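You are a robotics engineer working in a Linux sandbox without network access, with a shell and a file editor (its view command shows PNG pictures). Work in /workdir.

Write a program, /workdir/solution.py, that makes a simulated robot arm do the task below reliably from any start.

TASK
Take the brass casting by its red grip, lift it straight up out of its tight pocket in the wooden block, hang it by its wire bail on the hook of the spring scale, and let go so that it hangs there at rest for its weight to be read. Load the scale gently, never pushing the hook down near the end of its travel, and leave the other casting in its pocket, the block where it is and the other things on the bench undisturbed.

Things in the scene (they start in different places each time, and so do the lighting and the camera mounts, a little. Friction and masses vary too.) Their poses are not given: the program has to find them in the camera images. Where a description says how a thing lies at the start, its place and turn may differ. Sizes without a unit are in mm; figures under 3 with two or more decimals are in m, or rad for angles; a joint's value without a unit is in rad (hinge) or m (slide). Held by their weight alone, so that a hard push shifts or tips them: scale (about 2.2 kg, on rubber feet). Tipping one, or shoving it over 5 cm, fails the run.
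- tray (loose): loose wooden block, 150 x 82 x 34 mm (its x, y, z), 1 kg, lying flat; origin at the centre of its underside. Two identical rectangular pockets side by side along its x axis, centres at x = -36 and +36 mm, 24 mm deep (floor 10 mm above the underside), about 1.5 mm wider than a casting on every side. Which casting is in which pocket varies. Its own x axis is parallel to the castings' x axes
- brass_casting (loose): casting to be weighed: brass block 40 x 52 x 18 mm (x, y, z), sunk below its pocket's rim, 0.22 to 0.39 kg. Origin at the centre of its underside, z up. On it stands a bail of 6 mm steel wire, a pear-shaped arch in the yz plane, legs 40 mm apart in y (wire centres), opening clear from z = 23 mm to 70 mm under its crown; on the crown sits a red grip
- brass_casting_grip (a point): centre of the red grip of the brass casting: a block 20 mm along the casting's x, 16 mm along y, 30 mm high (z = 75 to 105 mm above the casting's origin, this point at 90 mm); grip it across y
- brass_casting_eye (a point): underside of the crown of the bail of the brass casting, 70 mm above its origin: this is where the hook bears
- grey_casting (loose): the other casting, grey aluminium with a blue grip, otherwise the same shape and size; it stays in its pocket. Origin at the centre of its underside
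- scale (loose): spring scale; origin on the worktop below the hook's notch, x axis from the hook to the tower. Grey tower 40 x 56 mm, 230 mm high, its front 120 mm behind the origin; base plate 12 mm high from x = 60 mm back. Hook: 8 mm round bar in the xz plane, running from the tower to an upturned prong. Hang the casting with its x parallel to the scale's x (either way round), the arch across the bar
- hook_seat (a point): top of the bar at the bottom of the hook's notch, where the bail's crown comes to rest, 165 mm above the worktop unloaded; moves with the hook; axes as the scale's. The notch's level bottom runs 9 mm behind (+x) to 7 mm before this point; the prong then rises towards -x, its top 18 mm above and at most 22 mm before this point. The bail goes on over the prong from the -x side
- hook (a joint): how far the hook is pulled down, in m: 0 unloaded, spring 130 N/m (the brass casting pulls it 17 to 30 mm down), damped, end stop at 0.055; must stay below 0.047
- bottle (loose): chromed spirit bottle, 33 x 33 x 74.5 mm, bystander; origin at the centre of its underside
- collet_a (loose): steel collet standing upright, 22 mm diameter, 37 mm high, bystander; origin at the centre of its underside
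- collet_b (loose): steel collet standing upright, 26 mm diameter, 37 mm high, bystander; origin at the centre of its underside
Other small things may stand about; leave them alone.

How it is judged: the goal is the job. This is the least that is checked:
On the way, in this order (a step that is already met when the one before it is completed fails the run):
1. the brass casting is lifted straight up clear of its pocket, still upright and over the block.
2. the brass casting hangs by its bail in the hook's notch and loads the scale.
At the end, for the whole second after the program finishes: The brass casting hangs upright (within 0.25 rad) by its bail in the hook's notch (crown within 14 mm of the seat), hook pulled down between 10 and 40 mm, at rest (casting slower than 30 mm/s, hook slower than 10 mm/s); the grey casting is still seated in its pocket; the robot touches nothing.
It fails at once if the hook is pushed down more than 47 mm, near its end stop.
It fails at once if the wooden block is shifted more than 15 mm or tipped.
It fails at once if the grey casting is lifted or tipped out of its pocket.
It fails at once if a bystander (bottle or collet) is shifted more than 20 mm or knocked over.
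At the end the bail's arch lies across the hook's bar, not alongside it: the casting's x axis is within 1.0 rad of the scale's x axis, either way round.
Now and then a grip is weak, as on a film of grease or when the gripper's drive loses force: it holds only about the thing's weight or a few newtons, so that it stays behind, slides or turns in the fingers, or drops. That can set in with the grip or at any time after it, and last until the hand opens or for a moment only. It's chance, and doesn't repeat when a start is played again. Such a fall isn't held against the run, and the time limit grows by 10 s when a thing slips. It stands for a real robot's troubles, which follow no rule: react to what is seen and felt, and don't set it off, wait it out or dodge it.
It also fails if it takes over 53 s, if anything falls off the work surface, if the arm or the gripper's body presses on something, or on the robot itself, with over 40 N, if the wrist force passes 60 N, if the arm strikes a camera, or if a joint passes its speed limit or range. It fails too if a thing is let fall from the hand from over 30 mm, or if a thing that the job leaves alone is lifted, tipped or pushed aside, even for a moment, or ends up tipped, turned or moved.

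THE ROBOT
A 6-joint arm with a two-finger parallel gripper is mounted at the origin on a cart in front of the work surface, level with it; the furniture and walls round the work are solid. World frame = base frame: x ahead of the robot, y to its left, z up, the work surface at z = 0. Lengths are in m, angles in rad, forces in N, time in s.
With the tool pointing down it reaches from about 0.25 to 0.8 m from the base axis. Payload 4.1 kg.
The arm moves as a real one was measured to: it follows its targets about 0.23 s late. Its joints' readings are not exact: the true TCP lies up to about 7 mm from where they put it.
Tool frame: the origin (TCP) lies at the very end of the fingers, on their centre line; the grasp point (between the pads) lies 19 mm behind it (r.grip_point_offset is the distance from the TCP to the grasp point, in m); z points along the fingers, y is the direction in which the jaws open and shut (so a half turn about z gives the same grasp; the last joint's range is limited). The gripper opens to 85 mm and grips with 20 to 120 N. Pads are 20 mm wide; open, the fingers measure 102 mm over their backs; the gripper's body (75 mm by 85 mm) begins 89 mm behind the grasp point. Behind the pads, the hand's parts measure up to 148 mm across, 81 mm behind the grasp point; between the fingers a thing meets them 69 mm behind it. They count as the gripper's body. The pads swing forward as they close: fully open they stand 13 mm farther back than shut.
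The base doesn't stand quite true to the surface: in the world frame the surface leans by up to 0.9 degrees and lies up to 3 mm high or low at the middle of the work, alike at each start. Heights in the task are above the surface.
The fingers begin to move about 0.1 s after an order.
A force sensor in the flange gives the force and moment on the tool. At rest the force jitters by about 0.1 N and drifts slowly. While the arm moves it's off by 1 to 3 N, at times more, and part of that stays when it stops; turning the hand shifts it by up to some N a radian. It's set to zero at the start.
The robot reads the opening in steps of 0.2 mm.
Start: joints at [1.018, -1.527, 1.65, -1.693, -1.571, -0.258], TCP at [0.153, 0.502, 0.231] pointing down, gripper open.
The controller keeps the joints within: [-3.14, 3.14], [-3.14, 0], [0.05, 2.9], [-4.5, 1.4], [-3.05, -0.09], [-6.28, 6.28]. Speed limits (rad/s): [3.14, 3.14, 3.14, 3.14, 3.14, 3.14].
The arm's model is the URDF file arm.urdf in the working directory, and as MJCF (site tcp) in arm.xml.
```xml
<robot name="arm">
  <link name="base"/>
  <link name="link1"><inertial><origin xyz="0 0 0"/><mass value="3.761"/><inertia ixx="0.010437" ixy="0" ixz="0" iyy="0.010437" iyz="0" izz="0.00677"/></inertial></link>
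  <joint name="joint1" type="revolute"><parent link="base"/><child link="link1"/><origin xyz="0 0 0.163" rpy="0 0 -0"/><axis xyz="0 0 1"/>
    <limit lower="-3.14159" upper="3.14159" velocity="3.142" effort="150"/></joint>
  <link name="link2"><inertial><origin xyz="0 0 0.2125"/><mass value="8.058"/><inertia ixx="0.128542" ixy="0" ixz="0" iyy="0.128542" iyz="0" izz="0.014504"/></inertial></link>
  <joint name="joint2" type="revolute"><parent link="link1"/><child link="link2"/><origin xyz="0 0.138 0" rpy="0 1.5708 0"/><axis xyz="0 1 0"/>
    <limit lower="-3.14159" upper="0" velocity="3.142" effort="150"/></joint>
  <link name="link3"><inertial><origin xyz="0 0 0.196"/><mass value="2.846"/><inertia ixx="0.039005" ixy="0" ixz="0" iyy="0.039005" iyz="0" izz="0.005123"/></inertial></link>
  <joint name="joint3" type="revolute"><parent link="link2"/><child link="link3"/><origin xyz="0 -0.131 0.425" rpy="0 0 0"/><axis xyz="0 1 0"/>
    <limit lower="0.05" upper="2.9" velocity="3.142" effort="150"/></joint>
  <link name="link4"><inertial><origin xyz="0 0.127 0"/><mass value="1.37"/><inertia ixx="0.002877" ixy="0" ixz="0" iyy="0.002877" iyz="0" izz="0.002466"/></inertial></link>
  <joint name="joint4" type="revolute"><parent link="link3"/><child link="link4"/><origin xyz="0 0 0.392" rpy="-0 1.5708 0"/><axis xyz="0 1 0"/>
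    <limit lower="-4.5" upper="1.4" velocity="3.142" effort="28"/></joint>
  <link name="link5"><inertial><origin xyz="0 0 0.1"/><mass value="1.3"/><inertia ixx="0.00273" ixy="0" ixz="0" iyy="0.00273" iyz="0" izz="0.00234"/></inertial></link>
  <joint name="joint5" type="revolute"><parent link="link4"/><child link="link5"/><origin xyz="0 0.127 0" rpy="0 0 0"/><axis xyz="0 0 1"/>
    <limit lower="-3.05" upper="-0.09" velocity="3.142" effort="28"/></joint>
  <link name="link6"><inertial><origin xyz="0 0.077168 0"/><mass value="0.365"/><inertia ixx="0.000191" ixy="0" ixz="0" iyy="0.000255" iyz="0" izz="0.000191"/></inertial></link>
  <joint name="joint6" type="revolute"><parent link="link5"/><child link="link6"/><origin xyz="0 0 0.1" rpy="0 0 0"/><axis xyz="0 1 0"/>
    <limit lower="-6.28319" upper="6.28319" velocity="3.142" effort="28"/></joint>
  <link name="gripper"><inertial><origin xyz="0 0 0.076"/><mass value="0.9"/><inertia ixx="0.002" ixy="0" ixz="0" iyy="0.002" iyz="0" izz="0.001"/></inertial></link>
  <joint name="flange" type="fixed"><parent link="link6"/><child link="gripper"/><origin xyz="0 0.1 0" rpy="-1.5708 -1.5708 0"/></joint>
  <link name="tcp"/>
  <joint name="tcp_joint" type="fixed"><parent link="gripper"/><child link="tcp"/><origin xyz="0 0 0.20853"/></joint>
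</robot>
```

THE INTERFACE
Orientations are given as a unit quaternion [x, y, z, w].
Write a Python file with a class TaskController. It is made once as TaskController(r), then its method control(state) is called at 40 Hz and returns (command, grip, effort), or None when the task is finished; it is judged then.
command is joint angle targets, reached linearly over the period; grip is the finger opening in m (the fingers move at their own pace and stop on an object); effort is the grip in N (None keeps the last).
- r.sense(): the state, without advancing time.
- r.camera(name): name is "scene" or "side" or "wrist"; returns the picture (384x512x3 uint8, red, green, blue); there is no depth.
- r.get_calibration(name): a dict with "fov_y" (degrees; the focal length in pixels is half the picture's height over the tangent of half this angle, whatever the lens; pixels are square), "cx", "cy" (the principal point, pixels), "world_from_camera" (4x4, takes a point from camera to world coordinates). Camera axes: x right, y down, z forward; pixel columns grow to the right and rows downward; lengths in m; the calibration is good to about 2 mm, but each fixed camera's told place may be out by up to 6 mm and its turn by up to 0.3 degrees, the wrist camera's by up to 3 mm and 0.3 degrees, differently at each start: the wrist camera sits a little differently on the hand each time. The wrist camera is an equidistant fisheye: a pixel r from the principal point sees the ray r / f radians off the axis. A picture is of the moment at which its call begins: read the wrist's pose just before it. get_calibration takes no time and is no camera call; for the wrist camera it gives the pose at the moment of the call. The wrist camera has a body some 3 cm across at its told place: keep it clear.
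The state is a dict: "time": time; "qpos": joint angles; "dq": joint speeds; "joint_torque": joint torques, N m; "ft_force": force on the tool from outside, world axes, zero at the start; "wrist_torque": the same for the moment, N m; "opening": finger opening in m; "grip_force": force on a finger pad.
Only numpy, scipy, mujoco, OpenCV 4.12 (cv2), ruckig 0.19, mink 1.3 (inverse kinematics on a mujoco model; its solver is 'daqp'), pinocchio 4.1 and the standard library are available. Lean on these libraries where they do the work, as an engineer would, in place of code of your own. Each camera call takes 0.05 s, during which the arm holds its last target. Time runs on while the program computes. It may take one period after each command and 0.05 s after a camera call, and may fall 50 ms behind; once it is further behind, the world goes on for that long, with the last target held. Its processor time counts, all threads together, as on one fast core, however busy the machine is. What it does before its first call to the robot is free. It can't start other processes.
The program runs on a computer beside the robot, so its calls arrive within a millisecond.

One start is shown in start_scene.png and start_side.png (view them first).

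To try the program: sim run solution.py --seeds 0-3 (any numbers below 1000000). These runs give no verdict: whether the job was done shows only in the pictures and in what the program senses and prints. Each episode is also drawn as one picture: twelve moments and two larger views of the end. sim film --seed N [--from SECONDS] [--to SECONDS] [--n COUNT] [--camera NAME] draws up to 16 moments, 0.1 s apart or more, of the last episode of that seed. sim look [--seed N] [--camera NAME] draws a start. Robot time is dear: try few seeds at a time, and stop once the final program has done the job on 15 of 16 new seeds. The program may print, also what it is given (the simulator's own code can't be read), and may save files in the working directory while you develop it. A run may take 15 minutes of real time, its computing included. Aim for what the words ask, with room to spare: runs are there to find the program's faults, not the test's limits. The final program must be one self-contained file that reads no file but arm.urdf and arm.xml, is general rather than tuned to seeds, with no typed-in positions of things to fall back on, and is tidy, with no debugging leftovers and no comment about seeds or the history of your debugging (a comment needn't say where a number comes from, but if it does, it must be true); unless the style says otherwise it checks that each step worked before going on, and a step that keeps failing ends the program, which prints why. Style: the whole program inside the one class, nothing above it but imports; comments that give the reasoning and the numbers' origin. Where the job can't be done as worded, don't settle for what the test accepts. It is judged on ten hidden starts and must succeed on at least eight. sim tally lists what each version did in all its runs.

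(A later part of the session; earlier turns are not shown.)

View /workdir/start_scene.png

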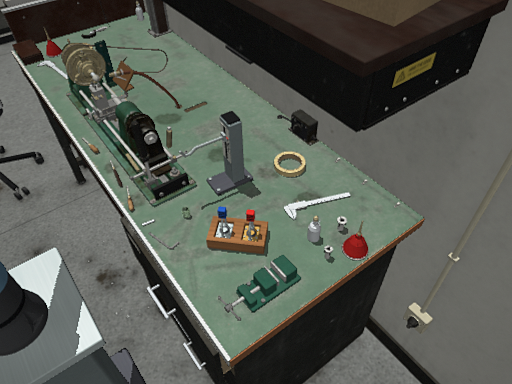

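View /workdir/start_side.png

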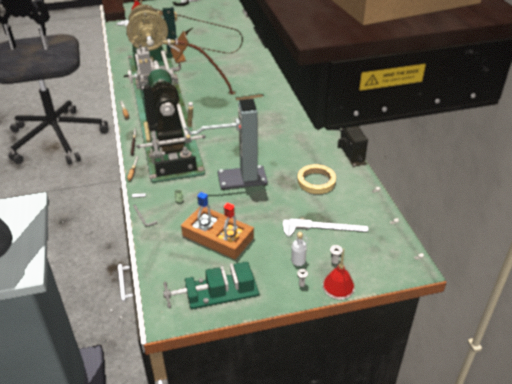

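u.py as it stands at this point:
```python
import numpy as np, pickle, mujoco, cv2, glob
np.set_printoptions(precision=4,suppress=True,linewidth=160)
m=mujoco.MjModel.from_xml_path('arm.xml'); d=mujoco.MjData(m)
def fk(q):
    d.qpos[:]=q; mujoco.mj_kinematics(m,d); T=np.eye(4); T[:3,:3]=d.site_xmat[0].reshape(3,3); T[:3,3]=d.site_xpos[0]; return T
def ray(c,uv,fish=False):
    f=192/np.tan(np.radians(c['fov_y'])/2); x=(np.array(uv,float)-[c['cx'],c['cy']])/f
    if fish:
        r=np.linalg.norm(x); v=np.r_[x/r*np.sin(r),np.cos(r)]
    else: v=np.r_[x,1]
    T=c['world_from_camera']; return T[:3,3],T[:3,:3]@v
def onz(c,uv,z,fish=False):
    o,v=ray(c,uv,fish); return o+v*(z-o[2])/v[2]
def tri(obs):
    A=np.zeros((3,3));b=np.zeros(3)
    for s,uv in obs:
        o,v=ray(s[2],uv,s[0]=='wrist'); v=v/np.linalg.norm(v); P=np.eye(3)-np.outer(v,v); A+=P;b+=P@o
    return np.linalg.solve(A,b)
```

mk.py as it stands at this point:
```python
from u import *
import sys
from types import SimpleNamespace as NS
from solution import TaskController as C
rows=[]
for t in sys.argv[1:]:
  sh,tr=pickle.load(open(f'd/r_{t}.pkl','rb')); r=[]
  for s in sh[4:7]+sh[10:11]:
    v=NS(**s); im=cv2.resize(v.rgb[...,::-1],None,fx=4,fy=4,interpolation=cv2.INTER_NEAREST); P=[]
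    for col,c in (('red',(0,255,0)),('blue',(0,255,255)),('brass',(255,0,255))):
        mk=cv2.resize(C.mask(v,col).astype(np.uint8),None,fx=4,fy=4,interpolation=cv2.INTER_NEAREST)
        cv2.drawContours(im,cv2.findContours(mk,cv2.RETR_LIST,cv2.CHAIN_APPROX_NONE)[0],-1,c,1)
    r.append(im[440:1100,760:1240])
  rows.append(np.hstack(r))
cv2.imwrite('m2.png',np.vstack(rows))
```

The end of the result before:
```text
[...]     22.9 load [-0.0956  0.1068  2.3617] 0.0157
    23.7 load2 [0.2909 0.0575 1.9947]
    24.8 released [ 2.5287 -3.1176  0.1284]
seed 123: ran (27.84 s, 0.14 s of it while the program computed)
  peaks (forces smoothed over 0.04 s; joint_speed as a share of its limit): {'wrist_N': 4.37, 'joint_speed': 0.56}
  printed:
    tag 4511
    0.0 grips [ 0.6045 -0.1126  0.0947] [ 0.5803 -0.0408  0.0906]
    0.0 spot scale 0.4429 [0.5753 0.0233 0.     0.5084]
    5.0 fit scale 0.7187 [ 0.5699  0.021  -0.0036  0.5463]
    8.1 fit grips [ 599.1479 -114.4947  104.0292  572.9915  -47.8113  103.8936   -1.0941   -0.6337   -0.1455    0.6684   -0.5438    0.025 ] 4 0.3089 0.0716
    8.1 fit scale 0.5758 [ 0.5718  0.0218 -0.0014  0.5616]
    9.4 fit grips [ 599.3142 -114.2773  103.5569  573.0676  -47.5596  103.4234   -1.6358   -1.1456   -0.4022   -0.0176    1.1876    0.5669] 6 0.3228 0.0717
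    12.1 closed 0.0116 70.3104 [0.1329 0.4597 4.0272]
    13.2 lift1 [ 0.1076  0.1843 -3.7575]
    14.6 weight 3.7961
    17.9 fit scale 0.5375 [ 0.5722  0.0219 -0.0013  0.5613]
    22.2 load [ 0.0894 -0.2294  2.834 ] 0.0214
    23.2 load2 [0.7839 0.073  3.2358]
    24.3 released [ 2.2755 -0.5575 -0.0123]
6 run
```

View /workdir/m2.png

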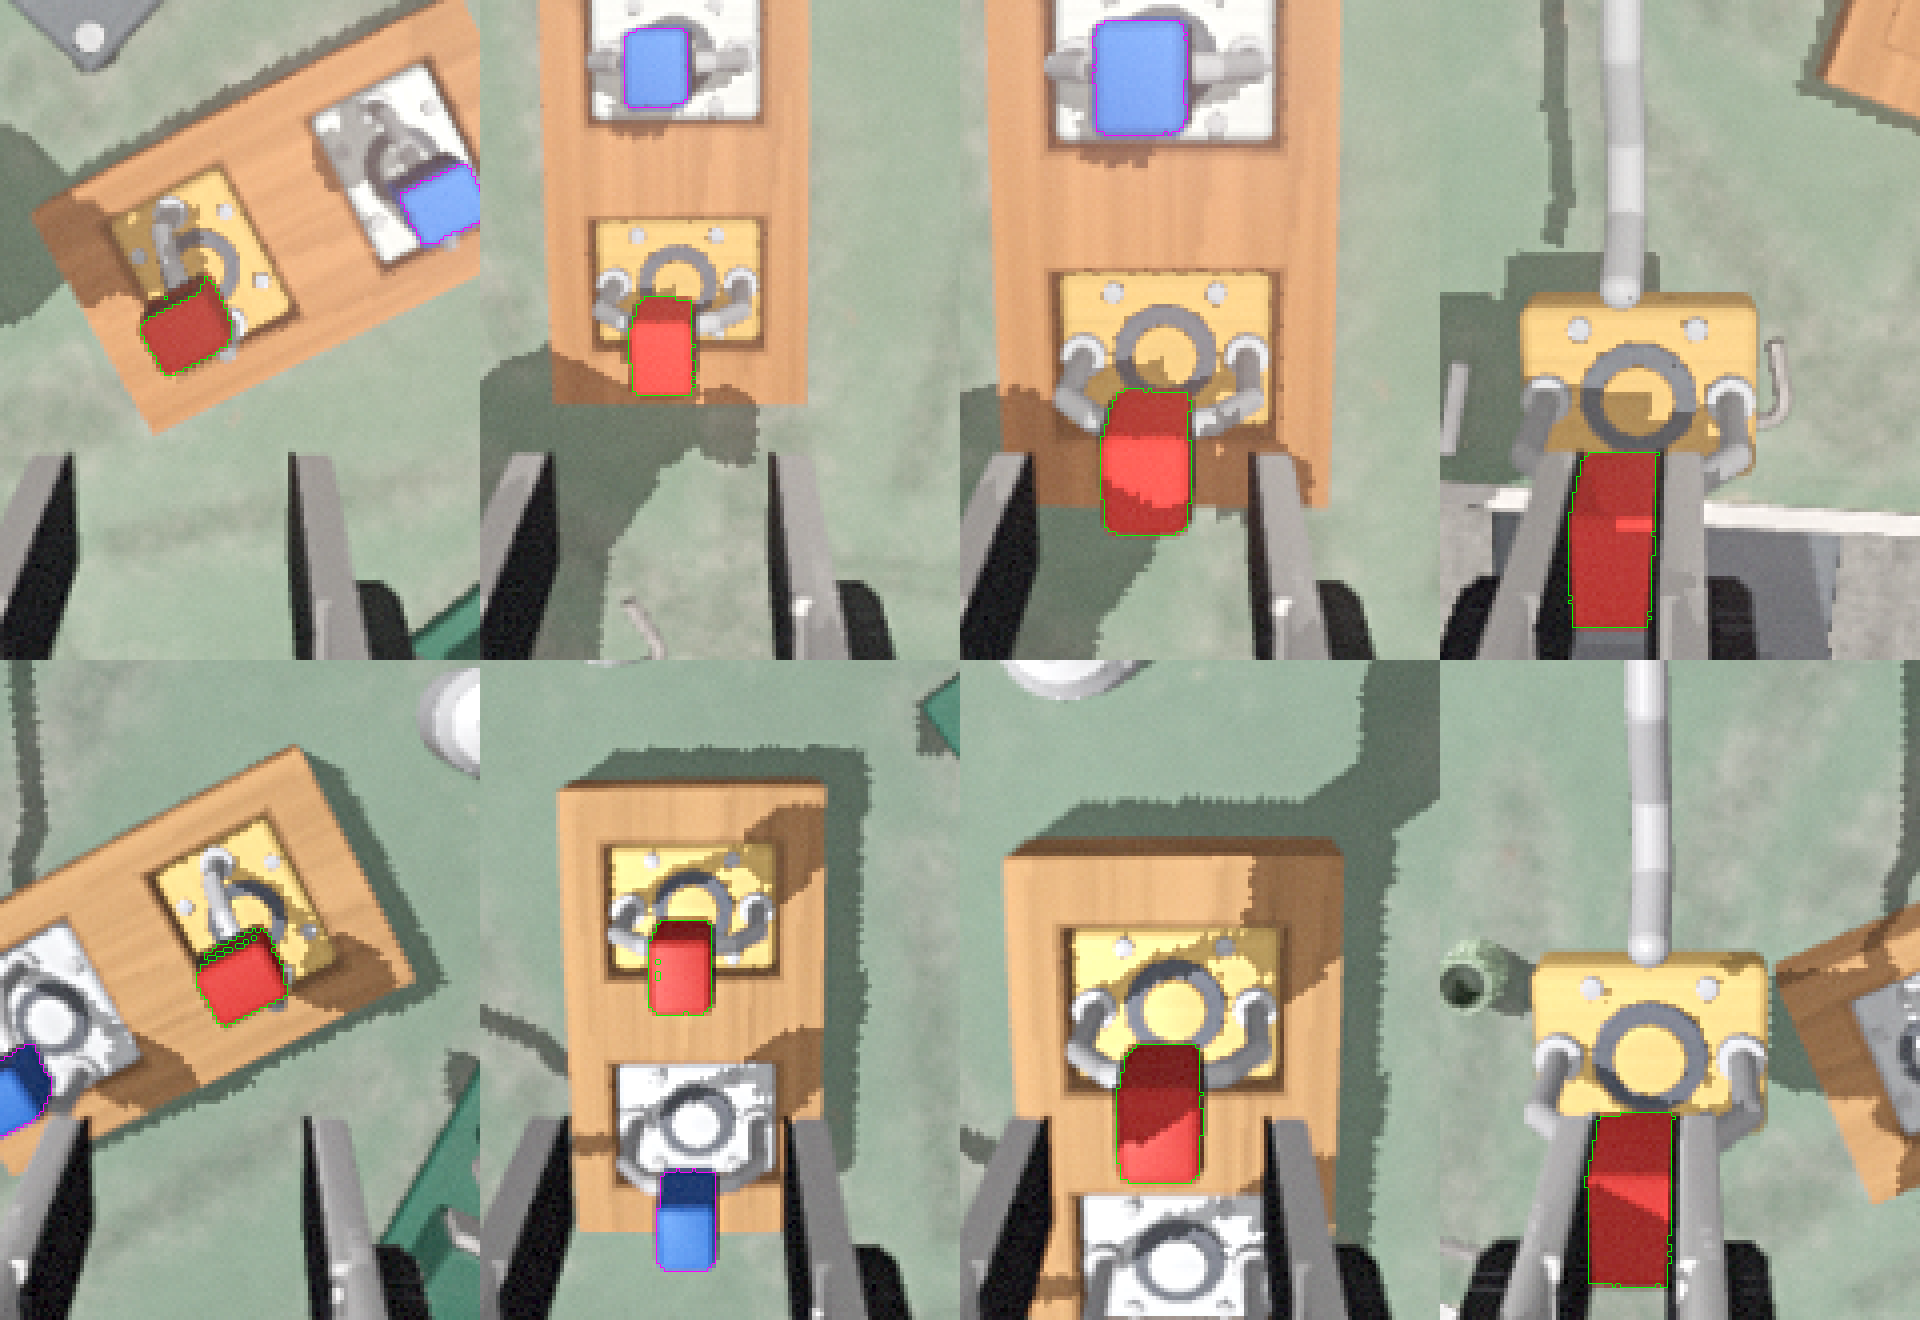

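```bash
cd /workdir; python mk.py 2631 8827 7659; python -c "
from u import *
for t in (2631,8827,7659,997):
  sh,_=pickle.load(open(f'd/r_{t}.pkl','rb'))
  if t==997:
    print(sh[4]['rgb'][176:190,233],sh[4]['rgb'][146:156,298])
rows=[]
for t in (2631,8827):
  sh,_=pickle.load(open(f'd/r_{t}.pkl','rb'))
  rows.append(np.hstack([cv2.resize(s['rgb'][120:270,170:370,::-1],None,fx=2.56,fy=2.56) for s in sh[:2]]+[sh[4]['rgb'][...,::-1],sh[5]['rgb'][...,::-1]]))
cv2.imwrite('m.png',np.vstack(rows))
"
```

View /workdir/m2.png

View /workdir/m.png

```text
Traceback (most recent call last):
  File "/workdir/mk.py", line 7, in <module>
    sh,tr=pickle.load(open(f'd/r_{t}.pkl','rb')); r=[]
                      ~~~~^^^^^^^^^^^^^^^^^^^^^
FileNotFoundError: [Errno 2] No such file or directory: 'd/r_8827.pkl'
Traceback (most recent call last):
  File "<string>", line 4, in <module>
    sh,_=pickle.load(open(f'd/r_{t}.pkl','rb'))
                     ~~~~^^^^^^^^^^^^^^^^^^^^^
FileNotFoundError: [Errno 2] No such file or directory: 'd/r_8827.pkl'
```

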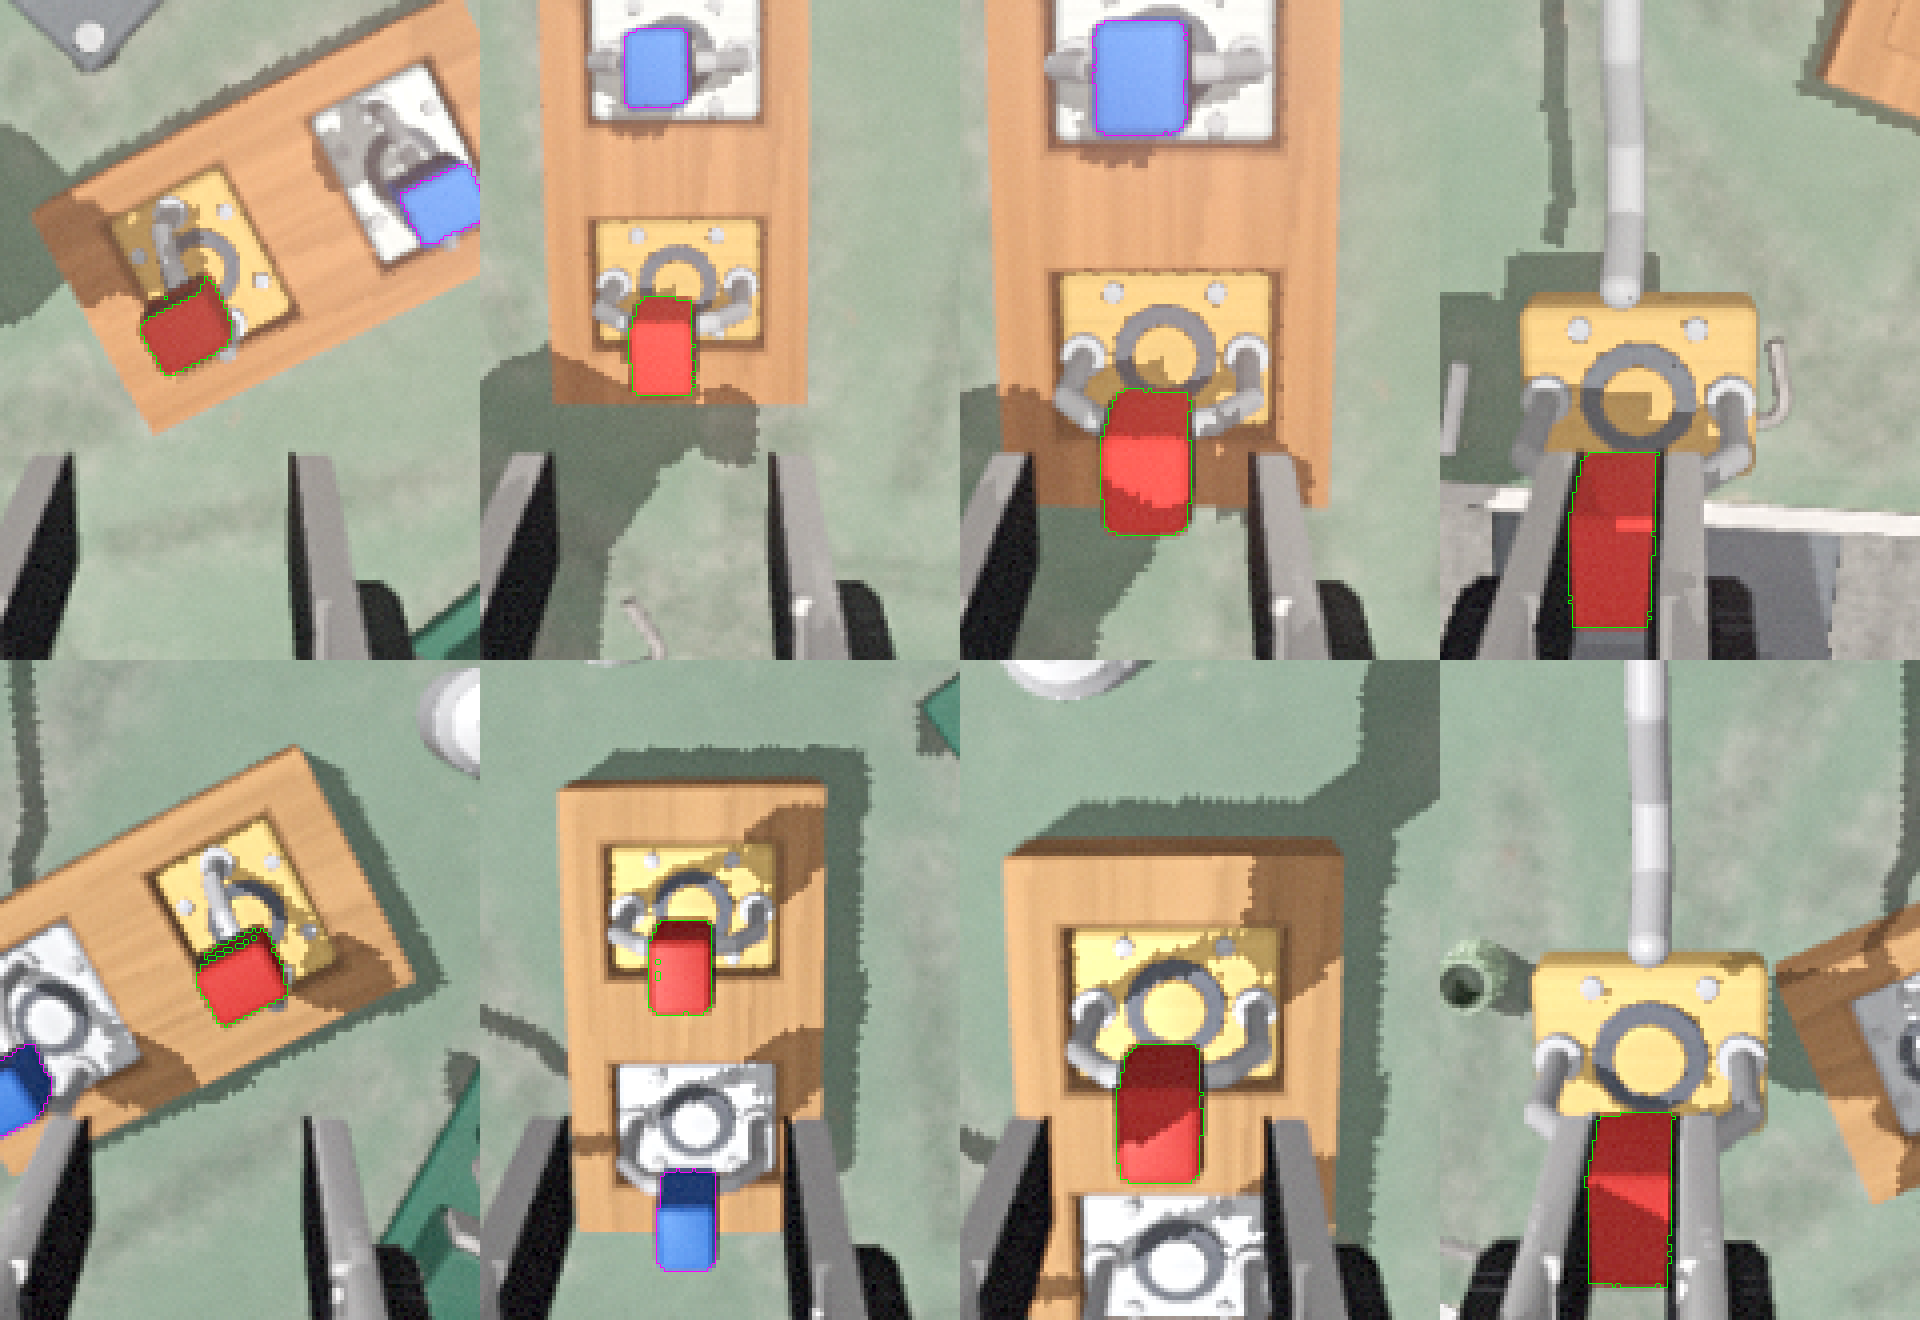

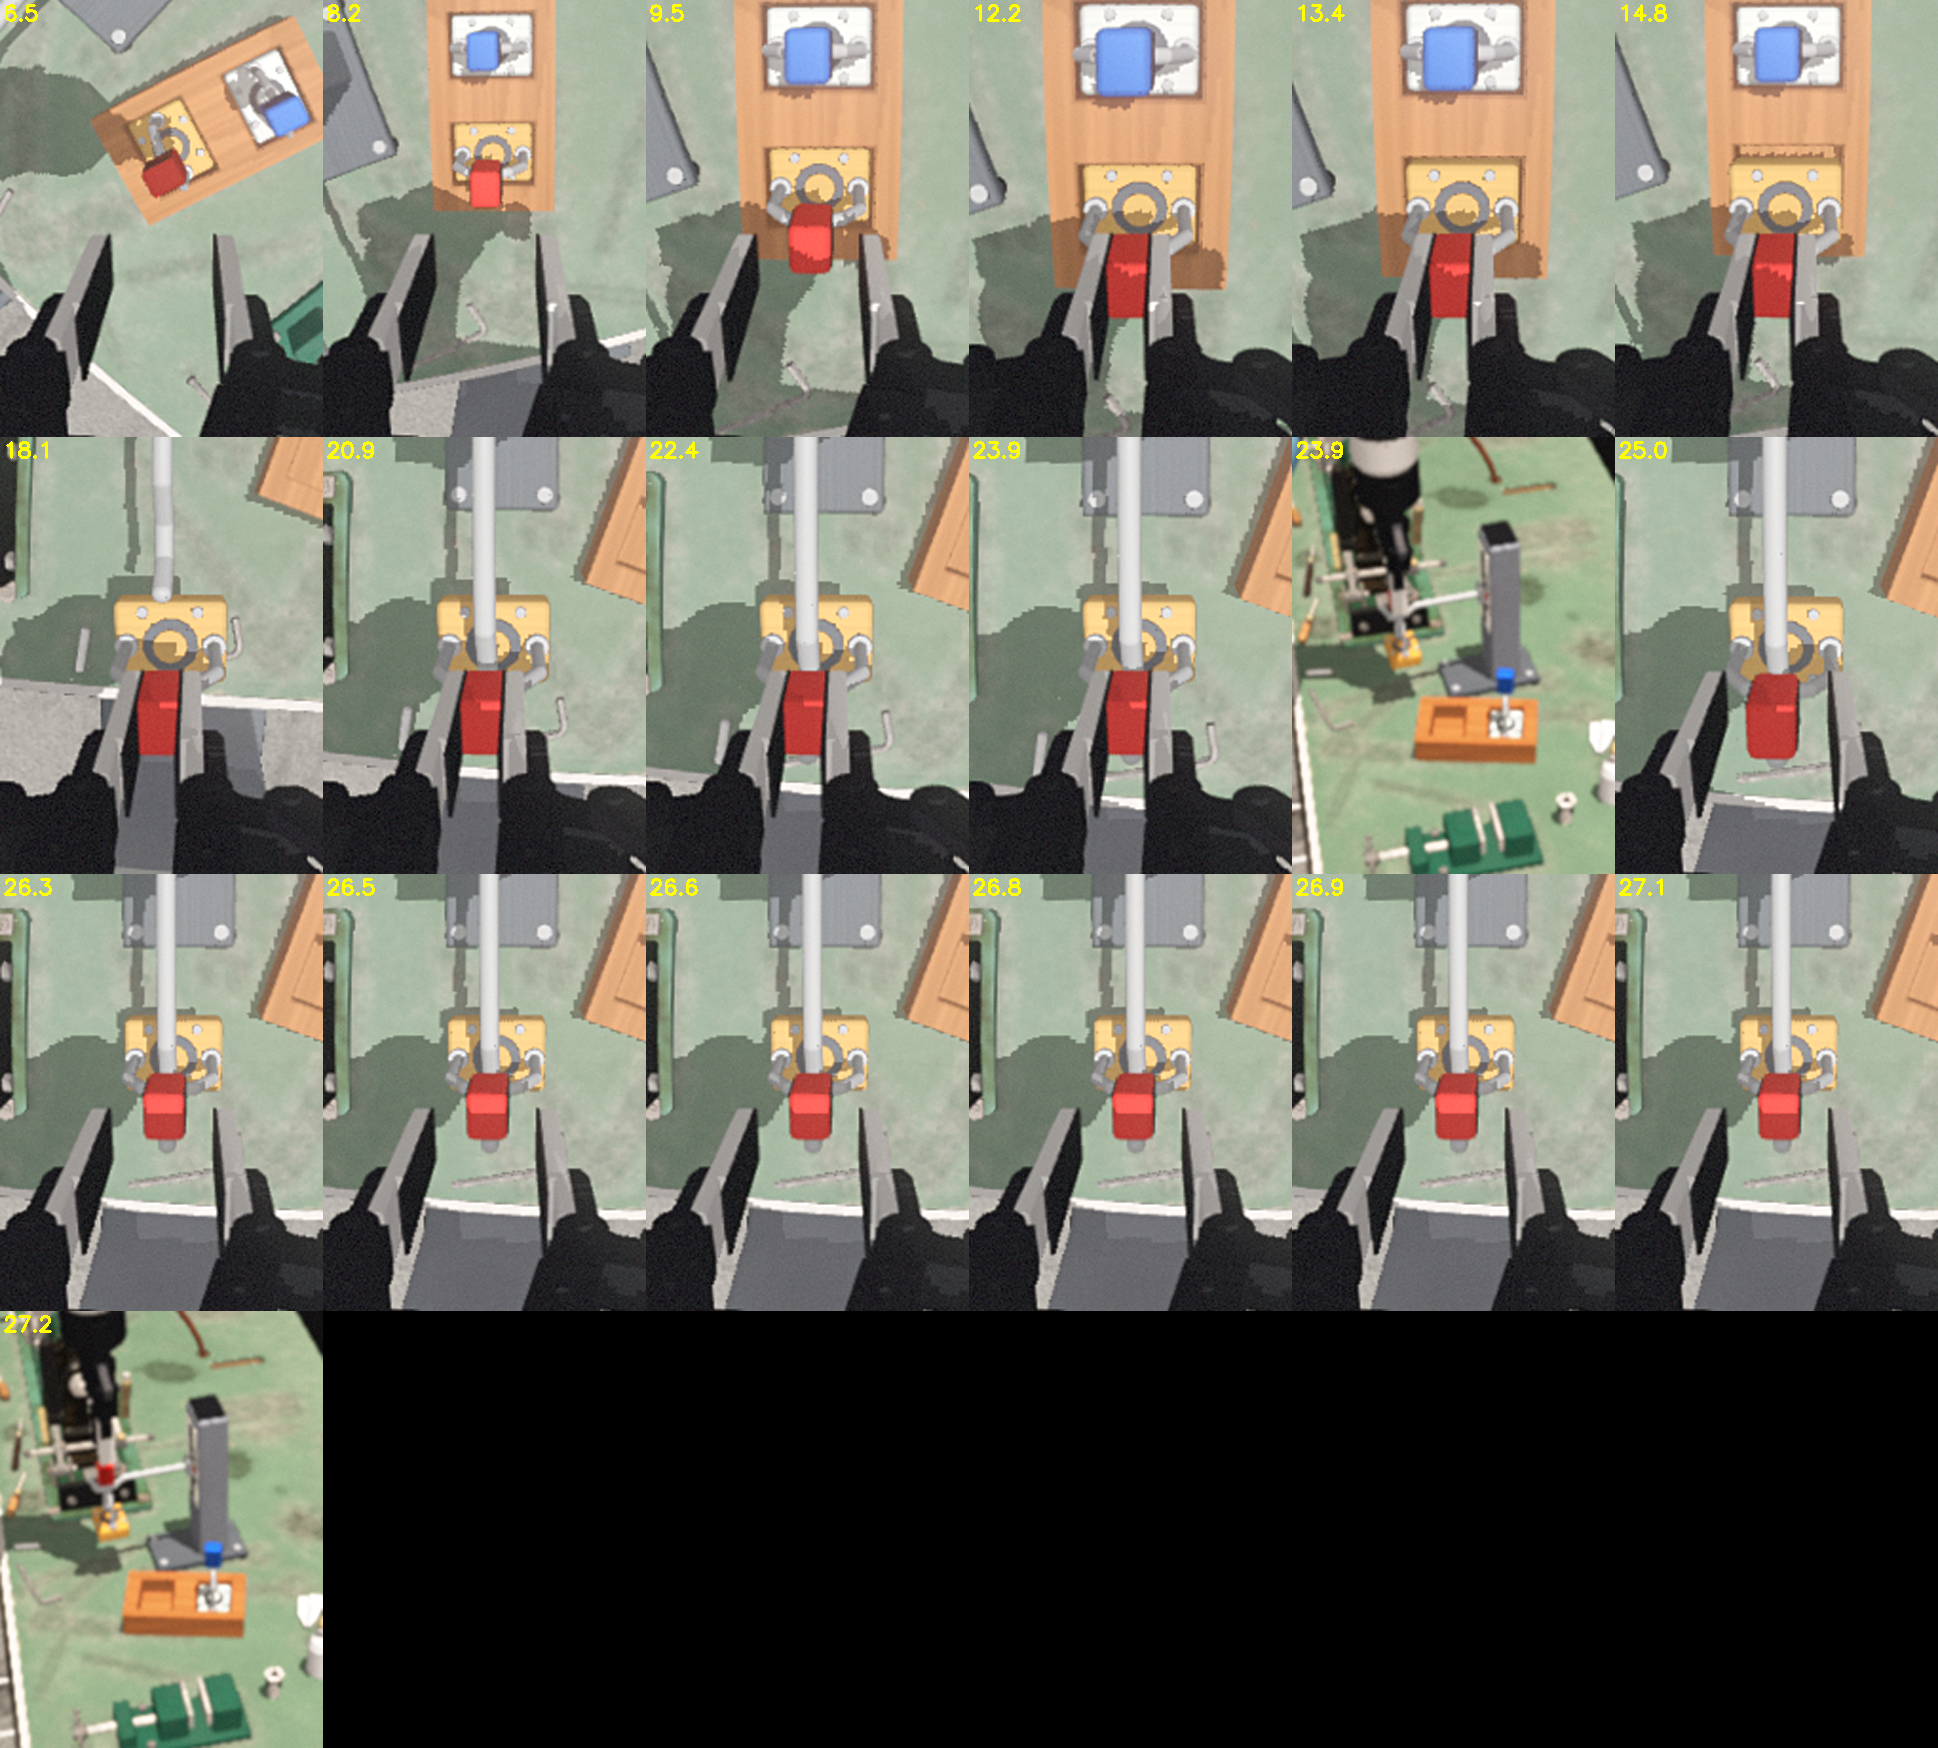

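```bash
cd /workdir; sed -i 's/sh\[4:7\]+sh\[10:11\]/sh[4:8]/; s/im\[440:1100,760:1240\]/im[440:1200,760:1240]/' mk.py; python mk.py 2631 7659; python -c "
from u import *
sh,_=pickle.load(open(f'd/r_997.pkl','rb'))
print(sh[4]['rgb'][176:190,233].tolist(),sh[4]['rgb'][146:156,298].tolist())
sh,_=pickle.load(open(f'd/r_2631.pkl','rb'))
cv2.imwrite('m.png',np.hstack([cv2.resize(s['rgb'][120:270,170:370,::-1],None,fx=2.56,fy=2.56) for s in sh[:2]]+[sh[4]['rgb'][...,::-1],sh[5]['rgb'][...,::-1]]))
"
```

View /workdir/m2.png

View /workdir/m.png

```text
[[161, 157, 156], [162, 157, 157], [166, 163, 161], [163, 159, 156], [162, 157, 156], [159, 156, 155], [119, 82, 75], [113, 61, 49], [109, 64, 53], [92, 56, 50], [164, 67, 55], [189, 73, 67], [192, 75, 67], [189, 70, 62]] [[165, 161, 162], [160, 156, 159], [153, 147, 149], [111, 98, 99], [105, 93, 106], [105, 94, 109], [113, 98, 115], [116, 117, 161], [113, 138, 206], [127, 162, 234]]
```

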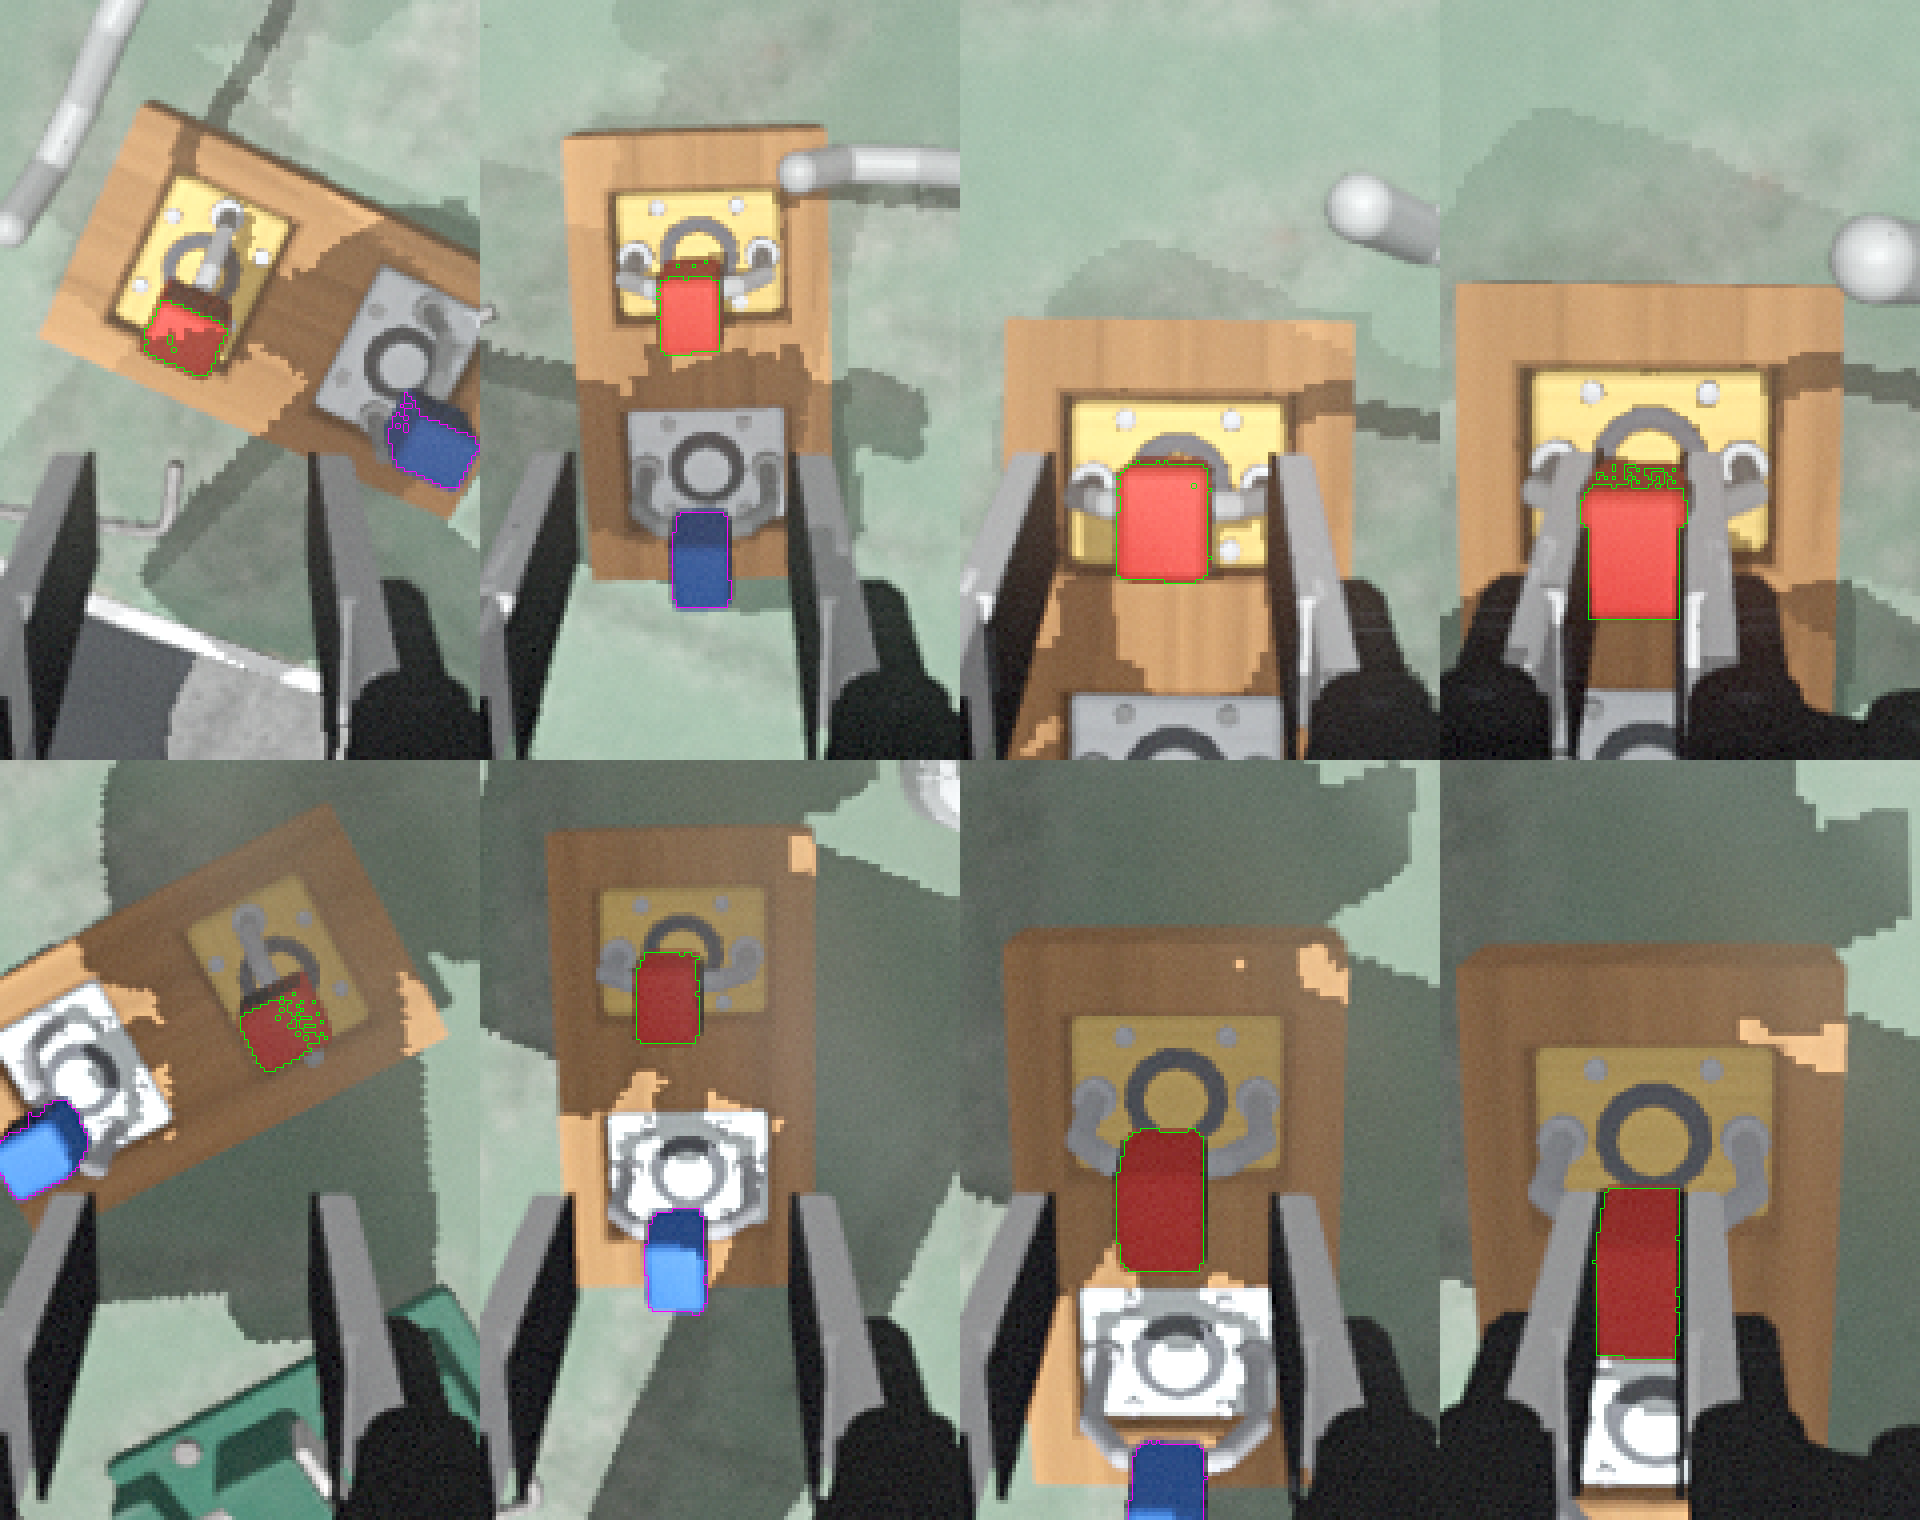

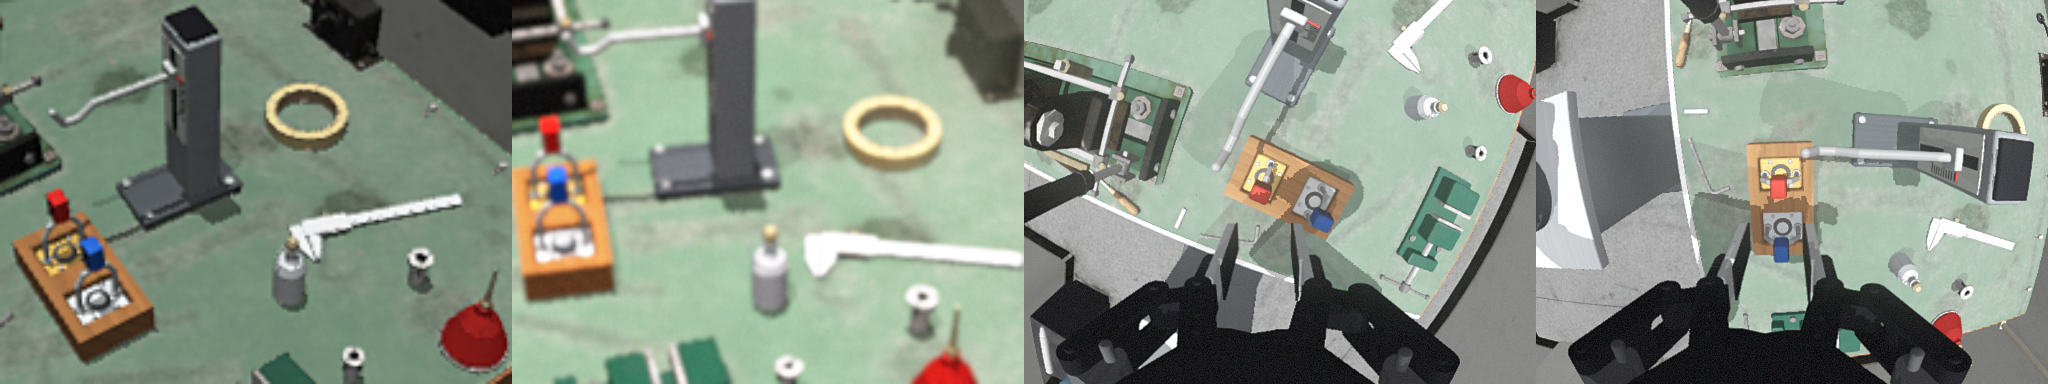

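```bash
cd /workdir; cat > hue.py <<'E'
from u import *
from types import SimpleNamespace as NS
def masks(rgb):
    r,g,b=cv2.split(cv2.GaussianBlur(rgb.astype(np.float32),(0,0),.7))
    red=(r-g>12+.12*r)&(g-b<.36*(r-g))&(g-b>-.6*(r-g))
    blue=(b-g>6+.1*b)&(b-r>8+.12*b)
    brass=(g-b>10+.2*g)&(r>g-5)&(r-g<.75*(g-b))
    return red,blue,brass
rows=[]
for f in sorted(glob.glob('d/r_*.pkl')):
  sh,tr=pickle.load(open(f,'rb')); r=[]
  for s in sh[3:8]+[sh[min(11,len(sh)-1)]]:
    im=cv2.resize(s['rgb'][...,::-1],None,fx=2.5,fy=2.5,interpolation=cv2.INTER_NEAREST)
    M=masks(s['rgb'])
    for mk,c in zip(M,((0,255,0),(0,255,255),(255,0,255))):
        mk=cv2.resize(mk.astype(np.uint8),None,fx=2.5,fy=2.5,interpolation=cv2.INTER_NEAREST)
        cv2.drawContours(im,cv2.findContours(mk,cv2.RETR_LIST,cv2.CHAIN_APPROX_NONE)[0],-1,c,1)
    n,l,st,ce=cv2.connectedComponentsWithStats(M[0].astype(np.uint8)); k=1+np.argmin(np.linalg.norm(ce[1:]-[256,200],axis=1)+1e3*(st[1:,4]<60))
    r.append(cv2.getRectSubPix(im,(320,270),tuple(ce[k]*2.5-[0,20])))
  rows.append(np.hstack(r))
cv2.imwrite('m2.png',np.vstack(rows))
E
python hue.py
```

View /workdir/m2.png

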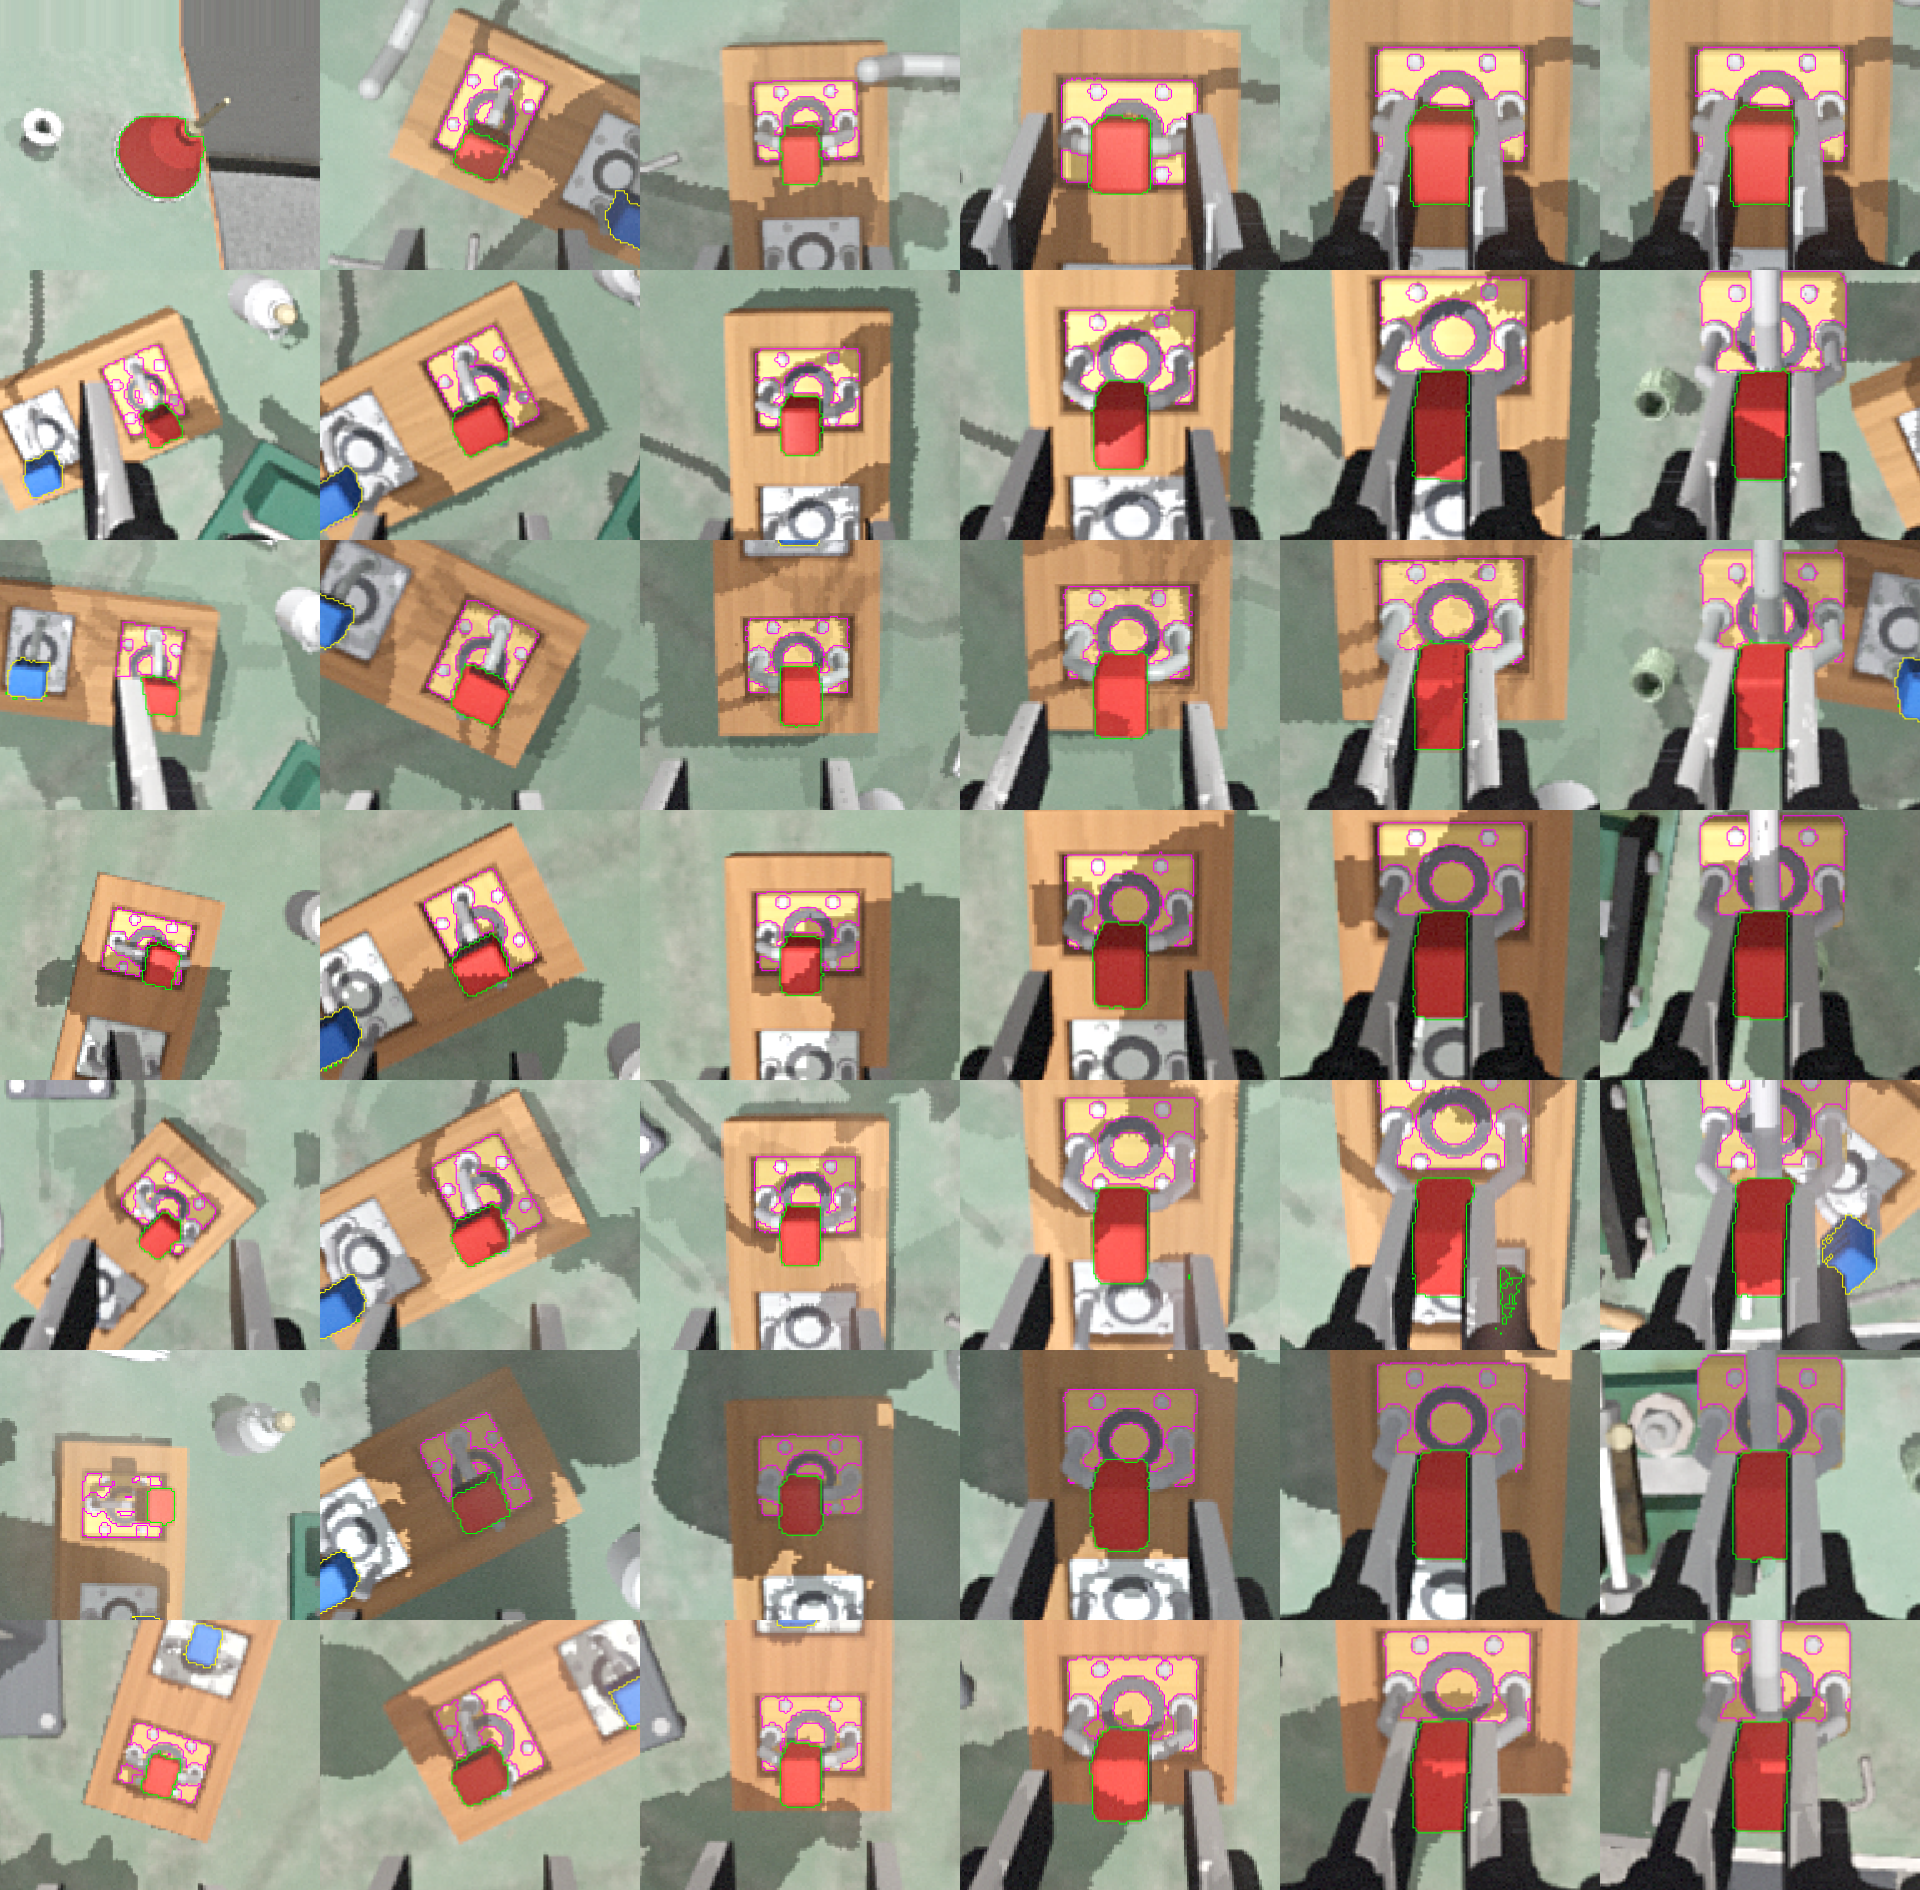

